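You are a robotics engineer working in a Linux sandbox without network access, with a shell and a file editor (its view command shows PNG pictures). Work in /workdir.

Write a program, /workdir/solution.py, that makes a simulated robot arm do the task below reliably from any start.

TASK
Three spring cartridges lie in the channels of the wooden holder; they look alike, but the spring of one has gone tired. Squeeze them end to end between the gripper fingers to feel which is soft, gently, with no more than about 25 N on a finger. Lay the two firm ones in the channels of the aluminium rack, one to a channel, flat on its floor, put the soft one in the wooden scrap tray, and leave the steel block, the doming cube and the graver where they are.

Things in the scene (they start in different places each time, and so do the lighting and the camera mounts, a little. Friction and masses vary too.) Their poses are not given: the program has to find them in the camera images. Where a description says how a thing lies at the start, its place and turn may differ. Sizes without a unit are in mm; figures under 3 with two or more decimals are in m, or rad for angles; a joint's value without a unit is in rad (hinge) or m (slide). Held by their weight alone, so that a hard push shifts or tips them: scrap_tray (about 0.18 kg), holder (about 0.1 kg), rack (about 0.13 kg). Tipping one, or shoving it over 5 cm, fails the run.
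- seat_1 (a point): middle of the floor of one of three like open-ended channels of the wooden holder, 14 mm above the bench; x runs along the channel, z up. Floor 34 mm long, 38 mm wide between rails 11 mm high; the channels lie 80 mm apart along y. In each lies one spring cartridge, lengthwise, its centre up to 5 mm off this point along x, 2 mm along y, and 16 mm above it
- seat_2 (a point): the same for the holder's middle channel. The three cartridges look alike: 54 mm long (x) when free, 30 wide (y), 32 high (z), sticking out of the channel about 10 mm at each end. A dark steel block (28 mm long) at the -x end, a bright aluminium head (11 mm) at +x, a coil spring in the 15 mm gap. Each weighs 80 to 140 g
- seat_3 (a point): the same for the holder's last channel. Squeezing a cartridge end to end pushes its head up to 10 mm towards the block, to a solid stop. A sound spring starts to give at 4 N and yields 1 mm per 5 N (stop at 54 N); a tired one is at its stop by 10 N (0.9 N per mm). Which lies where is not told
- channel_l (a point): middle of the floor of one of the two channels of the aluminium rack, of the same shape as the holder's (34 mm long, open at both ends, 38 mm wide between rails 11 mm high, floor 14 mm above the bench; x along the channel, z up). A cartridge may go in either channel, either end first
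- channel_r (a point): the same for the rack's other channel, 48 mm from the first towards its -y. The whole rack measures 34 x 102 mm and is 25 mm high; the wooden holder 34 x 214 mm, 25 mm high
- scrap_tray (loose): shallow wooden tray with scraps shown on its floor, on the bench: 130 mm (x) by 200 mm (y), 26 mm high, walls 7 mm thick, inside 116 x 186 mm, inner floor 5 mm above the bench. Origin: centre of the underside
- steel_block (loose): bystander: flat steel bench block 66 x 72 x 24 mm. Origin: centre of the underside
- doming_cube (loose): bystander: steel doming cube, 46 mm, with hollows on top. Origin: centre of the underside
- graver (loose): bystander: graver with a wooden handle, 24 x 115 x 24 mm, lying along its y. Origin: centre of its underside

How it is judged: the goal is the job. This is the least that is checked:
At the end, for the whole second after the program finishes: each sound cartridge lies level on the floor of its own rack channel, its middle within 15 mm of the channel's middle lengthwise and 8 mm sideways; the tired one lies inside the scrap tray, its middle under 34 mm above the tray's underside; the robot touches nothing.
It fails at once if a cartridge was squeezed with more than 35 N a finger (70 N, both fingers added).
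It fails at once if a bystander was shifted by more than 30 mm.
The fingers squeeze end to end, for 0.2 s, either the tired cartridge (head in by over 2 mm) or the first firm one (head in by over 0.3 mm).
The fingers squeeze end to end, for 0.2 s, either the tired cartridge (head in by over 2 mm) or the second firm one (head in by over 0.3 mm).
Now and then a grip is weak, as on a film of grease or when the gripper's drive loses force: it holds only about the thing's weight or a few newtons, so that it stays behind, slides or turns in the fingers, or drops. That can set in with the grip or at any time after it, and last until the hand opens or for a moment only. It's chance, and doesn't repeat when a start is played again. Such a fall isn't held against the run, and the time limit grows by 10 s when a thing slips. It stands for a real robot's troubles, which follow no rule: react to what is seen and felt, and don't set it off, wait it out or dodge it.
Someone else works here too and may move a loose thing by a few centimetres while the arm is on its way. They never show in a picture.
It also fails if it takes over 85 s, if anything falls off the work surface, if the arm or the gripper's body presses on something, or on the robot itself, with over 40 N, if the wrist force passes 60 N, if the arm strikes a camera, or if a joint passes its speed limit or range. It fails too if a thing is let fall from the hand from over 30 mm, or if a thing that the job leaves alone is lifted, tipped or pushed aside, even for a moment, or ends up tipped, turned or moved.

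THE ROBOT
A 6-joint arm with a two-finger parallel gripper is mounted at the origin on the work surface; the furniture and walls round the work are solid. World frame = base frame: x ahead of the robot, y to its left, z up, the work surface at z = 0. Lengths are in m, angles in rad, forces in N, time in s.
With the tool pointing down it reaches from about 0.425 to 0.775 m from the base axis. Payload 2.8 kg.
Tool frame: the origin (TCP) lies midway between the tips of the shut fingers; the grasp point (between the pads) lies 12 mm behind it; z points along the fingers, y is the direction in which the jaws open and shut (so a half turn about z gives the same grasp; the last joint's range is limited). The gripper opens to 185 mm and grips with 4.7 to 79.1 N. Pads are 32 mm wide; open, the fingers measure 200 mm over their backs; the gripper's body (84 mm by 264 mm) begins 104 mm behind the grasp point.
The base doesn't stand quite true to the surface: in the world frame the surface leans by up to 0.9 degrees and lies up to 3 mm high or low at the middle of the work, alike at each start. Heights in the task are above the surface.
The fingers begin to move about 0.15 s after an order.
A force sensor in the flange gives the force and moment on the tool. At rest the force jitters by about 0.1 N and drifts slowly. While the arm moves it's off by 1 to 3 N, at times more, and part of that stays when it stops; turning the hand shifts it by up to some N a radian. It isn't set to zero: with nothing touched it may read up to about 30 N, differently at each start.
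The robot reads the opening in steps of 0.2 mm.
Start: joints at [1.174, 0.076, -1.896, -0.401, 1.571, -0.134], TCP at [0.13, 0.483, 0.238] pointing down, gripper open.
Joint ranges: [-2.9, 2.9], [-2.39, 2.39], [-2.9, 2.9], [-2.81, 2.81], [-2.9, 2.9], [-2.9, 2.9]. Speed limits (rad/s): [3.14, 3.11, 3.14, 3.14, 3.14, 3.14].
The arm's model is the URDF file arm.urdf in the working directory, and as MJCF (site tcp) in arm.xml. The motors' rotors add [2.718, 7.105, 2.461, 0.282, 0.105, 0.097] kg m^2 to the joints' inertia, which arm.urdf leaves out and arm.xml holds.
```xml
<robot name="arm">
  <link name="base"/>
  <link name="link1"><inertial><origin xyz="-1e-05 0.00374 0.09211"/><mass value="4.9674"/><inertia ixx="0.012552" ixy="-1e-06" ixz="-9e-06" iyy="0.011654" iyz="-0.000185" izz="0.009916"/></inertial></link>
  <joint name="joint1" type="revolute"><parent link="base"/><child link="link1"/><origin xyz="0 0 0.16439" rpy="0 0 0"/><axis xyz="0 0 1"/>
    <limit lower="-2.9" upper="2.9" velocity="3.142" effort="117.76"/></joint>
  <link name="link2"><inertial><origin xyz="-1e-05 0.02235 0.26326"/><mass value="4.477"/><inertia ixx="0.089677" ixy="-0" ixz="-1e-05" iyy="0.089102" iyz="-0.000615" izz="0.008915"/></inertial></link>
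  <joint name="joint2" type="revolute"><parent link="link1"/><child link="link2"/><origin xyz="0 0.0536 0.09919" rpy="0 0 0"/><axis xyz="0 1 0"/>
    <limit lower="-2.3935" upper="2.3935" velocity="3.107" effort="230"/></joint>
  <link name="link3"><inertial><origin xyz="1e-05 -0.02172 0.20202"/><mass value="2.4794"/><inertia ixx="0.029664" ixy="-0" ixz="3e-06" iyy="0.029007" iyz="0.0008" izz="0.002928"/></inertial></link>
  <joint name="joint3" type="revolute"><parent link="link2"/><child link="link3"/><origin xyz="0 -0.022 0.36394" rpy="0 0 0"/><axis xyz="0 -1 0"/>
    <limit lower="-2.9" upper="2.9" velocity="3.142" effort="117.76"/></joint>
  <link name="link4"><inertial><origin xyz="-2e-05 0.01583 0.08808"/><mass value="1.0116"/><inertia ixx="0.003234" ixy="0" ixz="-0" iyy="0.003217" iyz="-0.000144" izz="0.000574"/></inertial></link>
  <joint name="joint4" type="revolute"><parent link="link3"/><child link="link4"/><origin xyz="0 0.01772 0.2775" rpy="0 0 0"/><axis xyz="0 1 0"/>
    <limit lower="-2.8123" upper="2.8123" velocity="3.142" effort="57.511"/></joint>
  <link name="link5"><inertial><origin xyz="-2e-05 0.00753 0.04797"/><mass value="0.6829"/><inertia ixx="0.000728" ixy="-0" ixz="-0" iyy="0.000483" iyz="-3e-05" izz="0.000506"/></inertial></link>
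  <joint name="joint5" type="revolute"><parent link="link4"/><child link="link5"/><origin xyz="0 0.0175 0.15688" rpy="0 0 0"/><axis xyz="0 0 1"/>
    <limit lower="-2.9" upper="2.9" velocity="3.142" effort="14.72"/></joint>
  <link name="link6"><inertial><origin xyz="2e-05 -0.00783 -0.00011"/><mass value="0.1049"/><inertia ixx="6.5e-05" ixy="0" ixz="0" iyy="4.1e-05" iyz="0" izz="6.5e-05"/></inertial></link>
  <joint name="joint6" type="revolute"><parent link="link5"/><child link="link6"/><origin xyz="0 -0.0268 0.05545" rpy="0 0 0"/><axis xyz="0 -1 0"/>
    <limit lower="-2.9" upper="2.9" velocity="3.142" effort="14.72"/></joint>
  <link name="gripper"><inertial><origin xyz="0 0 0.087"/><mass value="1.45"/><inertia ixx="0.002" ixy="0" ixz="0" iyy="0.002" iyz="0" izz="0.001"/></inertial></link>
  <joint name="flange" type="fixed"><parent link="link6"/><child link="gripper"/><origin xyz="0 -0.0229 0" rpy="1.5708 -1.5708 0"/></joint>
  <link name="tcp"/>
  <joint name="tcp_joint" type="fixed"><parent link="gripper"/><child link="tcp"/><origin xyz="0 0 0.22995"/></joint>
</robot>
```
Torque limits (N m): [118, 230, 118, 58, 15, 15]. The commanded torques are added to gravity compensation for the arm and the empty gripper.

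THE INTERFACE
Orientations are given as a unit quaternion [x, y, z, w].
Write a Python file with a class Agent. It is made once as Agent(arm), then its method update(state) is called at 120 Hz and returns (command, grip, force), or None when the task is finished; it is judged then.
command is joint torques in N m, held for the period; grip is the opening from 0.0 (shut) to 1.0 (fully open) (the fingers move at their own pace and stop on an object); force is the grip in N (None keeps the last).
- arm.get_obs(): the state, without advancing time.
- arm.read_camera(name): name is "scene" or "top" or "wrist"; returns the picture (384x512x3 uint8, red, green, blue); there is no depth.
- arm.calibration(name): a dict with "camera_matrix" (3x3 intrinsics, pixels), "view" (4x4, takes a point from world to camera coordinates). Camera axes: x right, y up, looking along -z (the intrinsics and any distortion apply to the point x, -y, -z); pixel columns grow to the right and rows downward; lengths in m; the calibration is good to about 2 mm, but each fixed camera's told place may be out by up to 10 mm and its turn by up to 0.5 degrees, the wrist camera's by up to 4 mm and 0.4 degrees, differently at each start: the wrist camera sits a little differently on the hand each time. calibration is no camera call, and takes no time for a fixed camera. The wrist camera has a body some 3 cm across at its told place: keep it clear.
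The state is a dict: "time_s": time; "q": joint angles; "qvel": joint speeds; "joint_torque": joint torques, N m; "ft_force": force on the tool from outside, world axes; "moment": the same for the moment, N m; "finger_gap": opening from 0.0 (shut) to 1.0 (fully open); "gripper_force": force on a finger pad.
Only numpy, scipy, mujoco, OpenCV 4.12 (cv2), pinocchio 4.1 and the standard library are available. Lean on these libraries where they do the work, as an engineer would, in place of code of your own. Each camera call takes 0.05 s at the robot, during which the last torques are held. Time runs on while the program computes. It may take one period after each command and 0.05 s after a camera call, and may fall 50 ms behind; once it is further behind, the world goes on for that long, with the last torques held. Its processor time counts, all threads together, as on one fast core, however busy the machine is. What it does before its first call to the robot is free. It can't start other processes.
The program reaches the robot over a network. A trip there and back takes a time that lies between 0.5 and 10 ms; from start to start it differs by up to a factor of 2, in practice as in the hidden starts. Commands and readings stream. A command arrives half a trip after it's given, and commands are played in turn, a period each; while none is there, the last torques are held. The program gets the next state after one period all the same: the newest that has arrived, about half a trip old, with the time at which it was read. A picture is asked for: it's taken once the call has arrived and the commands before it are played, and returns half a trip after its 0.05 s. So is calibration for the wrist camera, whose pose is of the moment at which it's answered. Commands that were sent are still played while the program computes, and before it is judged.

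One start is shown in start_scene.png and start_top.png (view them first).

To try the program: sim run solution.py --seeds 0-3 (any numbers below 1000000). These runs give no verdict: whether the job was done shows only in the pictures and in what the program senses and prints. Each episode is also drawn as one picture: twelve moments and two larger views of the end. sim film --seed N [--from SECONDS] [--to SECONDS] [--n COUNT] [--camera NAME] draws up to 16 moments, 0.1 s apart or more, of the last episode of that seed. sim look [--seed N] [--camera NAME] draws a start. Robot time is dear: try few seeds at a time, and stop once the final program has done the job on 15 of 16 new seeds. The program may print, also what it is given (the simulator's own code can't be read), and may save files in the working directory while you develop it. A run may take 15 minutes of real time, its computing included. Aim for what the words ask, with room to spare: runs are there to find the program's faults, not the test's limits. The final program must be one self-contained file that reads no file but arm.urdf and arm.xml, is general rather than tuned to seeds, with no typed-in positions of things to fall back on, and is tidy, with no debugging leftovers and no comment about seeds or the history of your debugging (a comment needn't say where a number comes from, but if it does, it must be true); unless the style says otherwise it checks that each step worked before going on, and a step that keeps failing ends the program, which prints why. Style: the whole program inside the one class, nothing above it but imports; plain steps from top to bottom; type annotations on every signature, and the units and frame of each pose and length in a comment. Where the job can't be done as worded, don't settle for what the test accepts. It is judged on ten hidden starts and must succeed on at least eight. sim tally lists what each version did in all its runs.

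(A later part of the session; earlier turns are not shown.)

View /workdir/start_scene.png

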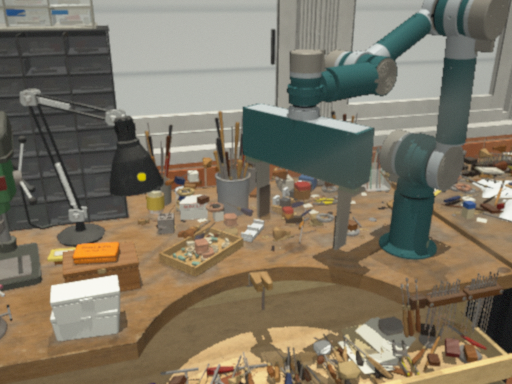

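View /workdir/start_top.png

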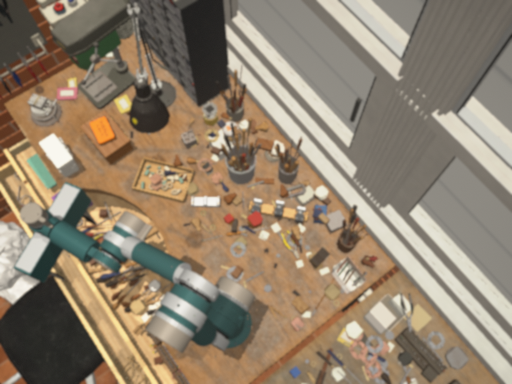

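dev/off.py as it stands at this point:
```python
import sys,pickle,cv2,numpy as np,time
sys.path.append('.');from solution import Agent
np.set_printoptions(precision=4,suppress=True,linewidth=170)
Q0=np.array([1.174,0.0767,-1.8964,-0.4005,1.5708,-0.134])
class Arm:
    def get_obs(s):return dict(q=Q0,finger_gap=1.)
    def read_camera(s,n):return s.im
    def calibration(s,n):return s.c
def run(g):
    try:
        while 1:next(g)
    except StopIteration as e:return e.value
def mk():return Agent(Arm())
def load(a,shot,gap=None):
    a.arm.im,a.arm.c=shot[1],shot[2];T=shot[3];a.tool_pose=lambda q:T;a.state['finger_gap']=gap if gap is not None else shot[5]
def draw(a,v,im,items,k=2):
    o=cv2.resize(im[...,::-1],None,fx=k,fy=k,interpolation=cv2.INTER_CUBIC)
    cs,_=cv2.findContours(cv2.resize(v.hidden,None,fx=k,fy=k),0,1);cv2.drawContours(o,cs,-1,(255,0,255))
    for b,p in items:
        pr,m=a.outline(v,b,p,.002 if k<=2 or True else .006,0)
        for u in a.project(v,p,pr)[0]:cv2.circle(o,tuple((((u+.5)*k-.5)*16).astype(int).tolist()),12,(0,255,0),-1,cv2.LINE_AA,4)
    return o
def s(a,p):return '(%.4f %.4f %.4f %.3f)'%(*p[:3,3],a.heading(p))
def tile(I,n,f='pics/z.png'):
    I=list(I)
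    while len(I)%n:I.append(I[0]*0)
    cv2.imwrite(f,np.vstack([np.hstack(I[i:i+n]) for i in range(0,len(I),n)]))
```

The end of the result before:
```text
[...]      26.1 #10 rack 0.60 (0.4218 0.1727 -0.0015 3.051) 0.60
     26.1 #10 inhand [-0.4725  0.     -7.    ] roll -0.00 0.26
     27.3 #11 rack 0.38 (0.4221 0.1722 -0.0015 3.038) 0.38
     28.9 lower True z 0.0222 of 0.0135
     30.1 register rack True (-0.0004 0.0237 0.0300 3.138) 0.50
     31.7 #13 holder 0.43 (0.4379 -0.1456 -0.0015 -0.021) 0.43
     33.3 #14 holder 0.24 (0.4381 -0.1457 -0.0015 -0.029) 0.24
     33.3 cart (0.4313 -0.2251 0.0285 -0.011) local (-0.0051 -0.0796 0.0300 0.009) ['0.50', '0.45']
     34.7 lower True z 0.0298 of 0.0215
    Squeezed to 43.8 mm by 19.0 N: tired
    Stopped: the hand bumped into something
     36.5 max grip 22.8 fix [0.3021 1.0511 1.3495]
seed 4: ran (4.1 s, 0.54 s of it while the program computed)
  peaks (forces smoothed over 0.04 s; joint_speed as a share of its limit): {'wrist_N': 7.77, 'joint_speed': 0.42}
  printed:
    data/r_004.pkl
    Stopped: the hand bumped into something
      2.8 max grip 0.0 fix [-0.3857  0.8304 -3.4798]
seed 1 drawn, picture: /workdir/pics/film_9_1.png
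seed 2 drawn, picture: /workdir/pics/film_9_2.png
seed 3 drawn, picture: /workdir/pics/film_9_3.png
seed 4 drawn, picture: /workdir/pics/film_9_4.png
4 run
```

```bash
cd /workdir; cat > dev/bump.py <<'E'
from off import *
a=mk()
def show(n,t0,t1,st=3):
    L=np.array(pickle.load(open('data/r_%03d.pkl'%n,'rb'))[1]);L=L[(L[:,0]>=t0)&(L[:,0]<=t1)];print('run',n)
    R0=a.tool_pose(L[0,7:13])[:3,:3];f0=R0.T@L[:4,24:27].mean(0);m0=R0.T@L[:4,27:30].mean(0)
    for r in L[::-1][::st][::-1]:
        T=a.tool_pose(r[7:13]);R=T[:3,:3];print('%.2f'%r[0],T[:3,3],'%.2f'%r[16],(T[:3,3]-r[13:16]).round(4)*1e3,(r[24:27]-R@f0).round(1),(r[27:30]-R@m0).round(2),'%.1f %.1f'%(r[-2]*1e3,r[-1]))
if __name__=='__main__':
    show(3,32.6,33,2);show(1,34.3,37,8);show(2,34.3,35,5);show(4,1.3,3,6)
E
python dev/bump.py; sim film --seed 3 --from 34 --to 37 --n 4 --camera scene
```

View /workdir/pics/film_9_1.png

```text
run 3
32.61 [ 0.471  -0.2206  0.1255] -1.59 [0.2 0.  0.5] [ 0.1 -0.6  1.1] [-0.04  0.    0.01] 78.0 0.0
32.62 [ 0.4711 -0.221   0.1239] -1.59 [0.3 0.  0.6] [-0.   0.8 -0.8] [ 0.05  0.   -0.01] 78.0 0.0
32.64 [ 0.4712 -0.2213  0.122 ] -1.59 [0.3 0.  0.6] [ 0.4 -0.  -0.1] [ 0.01 -0.    0.01] 78.0 0.0
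32.66 [ 0.4711 -0.2213  0.1197] -1.59 [0.3 0.1 0.4] [-0.2  1.1 -0.8] [0.13 0.03 0.01] 78.0 0.0
32.67 [ 0.471  -0.2212  0.1172] -1.59 [0.2 0.2 0.3] [-0.5  1.4 -0.2] [0.12 0.02 0.01] 78.0 0.0
32.69 [ 0.4709 -0.2211  0.1145] -1.59 [0.  0.3 0.1] [-1.   1.4 -1.1] [ 0.16  0.05 -0.01] 78.0 0.0
32.71 [ 0.4708 -0.2211  0.1116] -1.59 [-0.1  0.3 -0. ] [-1.4  1.  -1.1] [ 0.13  0.07 -0.02] 78.0 0.0
32.73 [ 0.4707 -0.221   0.1087] -1.59 [-0.1  0.4 -0.2] [-0.4  1.2 -0.3] [0.14 0.04 0.  ] 78.0 0.0
32.74 [ 0.4707 -0.221   0.1056] -1.59 [-0.1  0.4 -0.2] [-0.6  0.8 -0.8] [ 0.12  0.06 -0.01] 78.0 0.0
32.76 [ 0.4707 -0.221   0.1026] -1.59 [-0.1  0.4 -0.3] [-1.9  1.9  0.1] [0.13 0.05 0.01] 78.0 0.0
32.77 [ 0.4707 -0.221   0.0995] -1.59 [-0.1  0.4 -0.4] [-1.4  2.5 -1.5] [ 0.15  0.05 -0.02] 78.0 0.0
32.79 [ 0.4707 -0.221   0.0964] -1.59 [-0.1  0.4 -0.4] [-0.8  2.  -0.9] [0.12 0.03 0.  ] 78.0 0.0
32.81 [ 0.4708 -0.221   0.0934] -1.59 [-0.1  0.4 -0.4] [ 0.1  2.2 -1.6] [0.14 0.04 0.  ] 78.0 0.0
32.83 [ 0.4708 -0.2211  0.0904] -1.59 [-0.   0.3 -0.4] [-0.   1.2 -2.4] [ 0.13  0.03 -0.02] 78.0 0.0
32.84 [ 0.4708 -0.2211  0.0876] -1.59 [-0.   0.3 -0.5] [-0.6  1.6 -1.4] [ 0.11  0.02 -0.02] 78.0 0.0
32.86 [ 0.4708 -0.2211  0.0849] -1.59 [-0.   0.3 -0.5] [-0.6  1.8 -1.3] [0.13 0.04 0.02] 78.0 0.0
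32.88 [ 0.4708 -0.2211  0.0823] -1.59 [-0.   0.3 -0.5] [-1.1  2.  -0.9] [ 0.12  0.05 -0.  ] 78.0 0.0
run 1
34.34 [ 0.4441 -0.2153  0.0431] -1.67 [-0.  -0.1  0. ] [-0.6 -0.   0. ] [-0.02  0.    0.02] 78.0 0.0
34.41 [ 0.4441 -0.2153  0.0407] -1.67 [-0.1 -0.  -0. ] [-0.8  0.4 -0.3] [ 0.   -0.01  0.02] 78.0 0.0
34.48 [ 0.4441 -0.2153  0.0384] -1.67 [-0. -0.  0.] [-0.4 -0.3 -0.6] [ 0.   -0.02  0.02] 78.0 0.0
34.54 [ 0.4441 -0.2153  0.036 ] -1.67 [-0. -0.  0.] [-0.7  0.5 -0.5] [ 0.   -0.02  0.01] 78.0 0.0
34.61 [ 0.4441 -0.2153  0.0337] -1.67 [-0.  -0.1  0. ] [-0.9  0.2 -0.6] [ 0.02 -0.01  0.  ] 78.0 0.0
34.67 [ 0.4441 -0.2153  0.0314] -1.67 [-0.  -0.1  0. ] [-0.5 -0.1 -0.6] [ 0.01  0.01 -0.  ] 78.0 0.0
34.74 [ 0.4447 -0.2156  0.0298] -1.67 [ 0.5 -0.3 -0.2] [1.2 0.2 5.1] [-0.17 -1.23  0.21] 78.0 0.0
34.81 [ 0.444  -0.2152  0.0303] -1.67 [-0.2  0.1 -0.3] [-0.5 -0.  -1.3] [0.02 0.03 0.02] 78.0 0.0
34.88 [ 0.4437 -0.215   0.0312] -1.67 [-0.5  0.3 -0.1] [-0.6 -0.4  0.3] [-0.01  0.02  0.01] 78.0 0.0
34.94 [ 0.4436 -0.215   0.0314] -1.67 [-0.5  0.3 -0.1] [-0.9 -0.1 -1.1] [0.02 0.01 0.02] 78.0 0.0
35.01 [ 0.4437 -0.215   0.0314] -1.67 [-0.5  0.3 -0. ] [-0.5 -0.2 -0.7] [-0.01 -0.02  0.01] 78.0 0.0
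35.08 [ 0.4437 -0.215   0.0314] -1.67 [-0.5  0.3 -0.1] [-0.3 -0.6 -0.7] [-0.02 -0.01  0.02] 78.0 0.0
35.14 [ 0.4436 -0.215   0.0314] -1.67 [-0.5  0.3 -0.1] [-0.5 -0.3 -0.7] [-0.01 -0.    0.01] 77.1 0.0
35.21 [ 0.4437 -0.215   0.0314] -1.67 [-0.5  0.3 -0.1] [-0.5 -0.1 -0.8] [-0.02 -0.01  0.01] 73.8 0.0
35.27 [ 0.4439 -0.2152  0.0315] -1.67 [-0.3  0.1  0.1] [-0.2 -0.5 -0.8] [-0.01 -0.01  0.01] 70.0 0.0
35.34 [ 0.4441 -0.2153  0.0317] -1.67 [-0.1 -0.   0.3] [-0.4 -0.5 -0.7] [-0.01 -0.01  0.  ] 66.1 0.0
35.41 [ 0.4442 -0.2154  0.0317] -1.67 [ 0.  -0.1  0.3] [-0.4 -0.2 -0.7] [-0.02 -0.    0.02] 62.1 0.0
35.48 [ 0.4442 -0.2154  0.0318] -1.67 [ 0.  -0.1  0.3] [-0.5 -0.3 -0.9] [-0.01 -0.02  0.02] 58.2 0.0
35.54 [ 0.4442 -0.2154  0.0318] -1.67 [ 0.  -0.1  0.3] [-0.8 -0.1 -0.3] [0.   0.07 0.01] 54.1 2.7
35.61 [ 0.4442 -0.2154  0.0317] -1.67 [ 0.1 -0.1  0.3] [-1.6 -0.5  4.6] [ 0.02  0.37 -0.  ] 50.2 6.8
35.67 [ 0.4444 -0.2155  0.0318] -1.67 [ 0.2 -0.2  0.3] [-1.4  0.4  2.5] [0.08 0.23 0.01] 48.2 8.0
35.74 [ 0.4444 -0.2155  0.0317] -1.67 [ 0.2 -0.2  0.3] [-1.7  0.9  5.1] [ 0.2   0.34 -0.  ] 48.3 8.0
35.81 [ 0.4444 -0.2155  0.0317] -1.67 [ 0.2 -0.2  0.2] [-1.6  0.7  6.2] [ 0.25  0.37 -0.01] 48.3 8.0
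35.88 [ 0.4444 -0.2155  0.0317] -1.67 [ 0.2 -0.2  0.2] [-1.7  1.   7. ] [0.25 0.39 0.01] 48.3 8.0
35.94 [ 0.4444 -0.2156  0.0317] -1.67 [ 0.2 -0.2  0.2] [-5.4  0.3 10.1] [0.1  1.16 0.02] 46.0 14.2
36.01 [ 0.4445 -0.2156  0.0318] -1.67 [ 0.3 -0.3  0.3] [-1.7  0.5  8.7] [0.1  0.42 0.01] 44.9 19.0
36.08 [ 0.4445 -0.2156  0.0318] -1.67 [ 0.3 -0.3  0.3] [-1.9  0.6  8.7] [0.12 0.39 0.01] 44.9 19.0
36.14 [ 0.4445 -0.2156  0.0318] -1.67 [ 0.4 -0.3  0.3] [-1.9  0.5  8.8] [0.12 0.39 0.  ] 44.9 19.0
36.21 [ 0.4445 -0.2156  0.0318] -1.67 [ 0.4 -0.3  0.4] [-1.9  0.6  8.7] [0.13 0.41 0.01] 44.9 19.0
36.27 [ 0.4445 -0.2156  0.0318] -1.67 [ 0.3 -0.3  0.3] [-2.5  0.9 11.5] [0.21 0.51 0.02] 44.9 19.0
36.34 [ 0.4445 -0.2156  0.0318] -1.67 [ 0.4 -0.3  0.3] [-2.3  0.8 11.7] [0.21 0.51 0.02] 44.9 19.0
36.41 [ 0.4445 -0.2156  0.0318] -1.67 [ 0.3 -0.3  0.3] [-2.2  0.8 11.8] [0.21 0.51 0.02] 44.9 19.0
36.48 [ 0.4445 -0.2156  0.0318] -1.67 [ 0.3 -0.3  0.2] [-2.3  0.7 11.8] [ 0.19  0.51 -0.  ] 44.9 19.0
36.54 [ 0.4443 -0.2154  0.032 ] -1.67 [ 0.1 -0.1 -0.9] [ 0.1 -0.7 -1.3] [-0.07 -0.09  0.01] 44.7 19.0
run 2
34.33 [ 0.4313 -0.2252  0.0434] -1.58 [-0.  -0.   0.1] [0.2 0.3 0.4] [-0.02 -0.01 -0.  ] 78.0 0.0
34.38 [ 0.4312 -0.2252  0.0419] -1.58 [-0.  -0.1  0. ] [-1.2  0.1  0.4] [0.01 0.   0.01] 78.0 0.0
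34.42 [ 0.4313 -0.2251  0.0404] -1.58 [-0. -0.  0.] [-0.7  0.4 -0.2] [0.   0.02 0.  ] 78.0 0.0
34.46 [ 0.4312 -0.2251  0.0389] -1.58 [-0. -0.  0.] [-0.8  0.3  0.7] [ 0.01 -0.02 -0.01] 78.0 0.0
34.50 [ 0.4312 -0.2252  0.0375] -1.58 [-0. -0.  0.] [-0.7  0.3  0.3] [-0.02 -0.02 -0.01] 78.0 0.0
34.54 [ 0.4312 -0.2251  0.036 ] -1.58 [-0. -0.  0.] [-0.   0.1  0.4] [ 0.   -0.01  0.  ] 78.0 0.0
34.58 [ 0.4313 -0.2251  0.0346] -1.58 [-0. -0.  0.] [-0.6 -0.3  0.3] [-0.01  0.01 -0.01] 78.0 0.0
34.62 [ 0.4313 -0.2252  0.0331] -1.58 [-0.  -0.1  0. ] [-0.6  0.2  0.2] [-0.   -0.01  0.01] 78.0 0.0
34.67 [ 0.4312 -0.2252  0.0317] -1.58 [-0. -0.  0.] [-0.3  0.3  0.6] [-0.01 -0.   -0.  ] 78.0 0.0
34.71 [ 0.4313 -0.2252  0.0302] -1.58 [-0.  -0.1  0. ] [-0.5  0.1  0.2] [-0.   -0.01 -0.01] 78.0 0.0
34.75 [ 0.4319 -0.2256  0.0296] -1.58 [ 0.5 -0.4 -0.2] [ 1.9 -0.3  6.8] [-0.13 -1.3   0.2 ] 78.0 0.0
34.79 [ 0.4315 -0.2253  0.0299] -1.58 [ 0.1 -0.1 -0.2] [-0.3 -0.1  0.9] [-0.07 -0.07 -0.02] 78.0 0.0
34.83 [ 0.4309 -0.2249  0.0303] -1.58 [-0.5  0.3 -0.3] [-0.8  0.3  0.1] [ 0.02 -0.    0.02] 78.0 0.0
34.88 [ 0.4309 -0.2249  0.031 ] -1.58 [-0.5  0.3 -0.1] [-0.7  0.2  0.6] [ 0.01 -0.    0.01] 78.0 0.0
34.92 [ 0.431  -0.225   0.0313] -1.58 [-0.4  0.3  0. ] [-0.1 -0.1  0.8] [-0.01 -0.02  0.01] 78.0 0.0
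34.96 [ 0.431  -0.2249  0.0313] -1.58 [-0.5  0.3 -0. ] [-0.2  0.2  0.5] [-0.01 -0.02 -0.02] 78.0 0.0
35.00 [ 0.431  -0.2249  0.0312] -1.58 [-0.5  0.3 -0. ] [-0.3  0.2  0.1] [ 0.01 -0.02  0.  ] 78.0 0.0
run 4
1.33 [0.135  0.4775 0.2376] 1.26 [-0.1 -0.1 -0.1] [ 0.3 -0.6  0.7] [-0.    0.02 -0.  ] 78.0 0.0
1.38 [0.1373 0.4754 0.2376] 1.24 [-0.1 -0.2 -0.1] [ 0.4  0.2 -0.9] [ 0.   -0.01  0.01] 78.0 0.0
1.43 [0.1401 0.4728 0.2375] 1.21 [-0.2 -0.3 -0.2] [ 1.  -0.3  0.2] [-0.01  0.02 -0.  ] 78.0 0.0
1.48 [0.1434 0.4698 0.2374] 1.18 [-0.2 -0.4 -0.3] [ 0.1 -1.2 -2.4] [-0.02 -0.   -0.01] 78.0 0.0
1.53 [0.1472 0.4662 0.2374] 1.14 [-0.2 -0.5 -0.4] [-1.  -2.3 -0.8] [-0.02  0.02 -0.  ] 78.0 0.0
1.58 [0.1517 0.4624 0.2375] 1.10 [-0.2 -0.3 -0.2] [-0.5 -2.3 -0.2] [-0.04  0.03 -0.01] 78.0 0.0
1.63 [0.1568 0.4582 0.2376] 1.06 [-0.1 -0.1 -0.1] [-1.7 -2.1  0.6] [-0.03  0.02 -0.02] 78.0 0.0
1.68 [0.1624 0.4533 0.2376] 1.01 [-0.1 -0.2 -0.1] [-1.5 -2.3  0.1] [-0.05  0.03 -0.01] 78.0 0.0
1.73 [0.1685 0.4478 0.2375] 0.95 [-0.1 -0.2 -0.2] [-1.1 -3.3 -1.1] [-0.06  0.05 -0.02] 78.0 0.0
1.78 [0.1751 0.4419 0.2375] 0.89 [-0.2 -0.3 -0.2] [-0.8 -3.5 -0.4] [-0.06  0.06 -0.02] 78.0 0.0
1.83 [0.1823 0.4356 0.2375] 0.82 [-0.1 -0.3 -0.2] [-0.4 -2.5  0.2] [-0.08  0.06 -0.02] 78.0 0.0
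1.88 [0.1899 0.4288 0.2375] 0.75 [-0.2 -0.3 -0.2] [-1.2 -3.3  0.5] [-0.09  0.08 -0.01] 78.0 0.0
1.93 [0.198  0.4217 0.2376] 0.68 [-0.2 -0.2 -0.2] [-1.7 -5.6  0.2] [-0.12  0.08  0.  ] 78.0 0.0
1.98 [0.2066 0.4142 0.2376] 0.60 [-0.1 -0.2 -0.1] [-2.5 -3.8  1.5] [-0.13  0.1  -0.01] 78.0 0.0
2.03 [0.2156 0.4064 0.2377] 0.52 [-0.1 -0.1 -0. ] [-4.1 -5.1  1. ] [-0.14  0.11 -0.02] 78.0 0.0
2.08 [0.2249 0.3982 0.2377] 0.43 [-0. -0.  0.] [-4.1 -4.8  1.3] [-0.16  0.12 -0.02] 78.0 0.0
2.13 [0.2346 0.3898 0.2378] 0.34 [0.  0.  0.1] [-5.9 -4.2  1.5] [-0.18  0.13 -0.02] 78.0 0.0
2.18 [0.2445 0.3812 0.2378] 0.25 [0.1 0.1 0.1] [-5.8 -5.3  1.4] [-0.17  0.17 -0.01] 78.0 0.0
2.23 [0.2547 0.3724 0.2379] 0.16 [0.2 0.2 0.1] [-6.5 -4.9 -0.3] [-0.16  0.18 -0.  ] 78.0 0.0
2.28 [0.2651 0.3633 0.2379] 0.06 [0.2 0.2 0.2] [-7.8 -5.6  0.3] [-0.17  0.21 -0.  ] 78.0 0.0
2.33 [0.2755 0.3541 0.238 ] -0.03 [0.3 0.3 0.2] [-9.1 -4.8 -0.8] [-0.19  0.21 -0.01] 78.0 0.0
2.38 [0.2861 0.3449 0.238 ] -0.13 [0.4 0.3 0.3] [-7.6 -6.2 -1.1] [-0.18  0.25  0.01] 78.0 0.0
2.43 [0.2967 0.3356 0.238 ] -0.23 [0.4 0.3 0.3] [-9.5 -5.6 -0. ] [-0.18  0.29  0.02] 78.0 0.0
2.48 [0.307  0.3262 0.238 ] -0.32 [0.2 0.1 0.3] [-9.8 -6.4  1. ] [-0.18  0.29  0.  ] 78.0 0.0
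2.53 [0.3172 0.3168 0.2377] -0.42 [-0.  -0.1 -0. ] [-12.2  -4.5   0.8] [-0.16  0.35  0.02] 78.0 0.0
2.58 [0.3275 0.3076 0.2376] -0.51 [-0.1 -0.1 -0.2] [-11.1  -5.1   0.1] [-0.18  0.33  0.03] 78.0 0.0
2.63 [0.3377 0.2987 0.2376] -0.61 [-0.  -0.1 -0.1] [-12.5  -4.1   1.6] [-0.17  0.35  0.05] 78.0 0.0
2.68 [0.3476 0.2899 0.2376] -0.70 [-0.  -0.1 -0.1] [-12.4  -2.8   1.8] [-0.14  0.36  0.05] 78.0 0.0
2.73 [0.3573 0.2814 0.2376] -0.79 [-0.1 -0.  -0.1] [-11.6  -2.6   0.6] [-0.13  0.37  0.05] 78.0 0.0
2.78 [0.3666 0.2731 0.2376] -0.87 [-0.1 -0.1 -0.1] [-14.4  -3.    0.6] [-0.12  0.38  0.06] 78.0 0.0
picture: /workdir/pics/part_3_3.png
```

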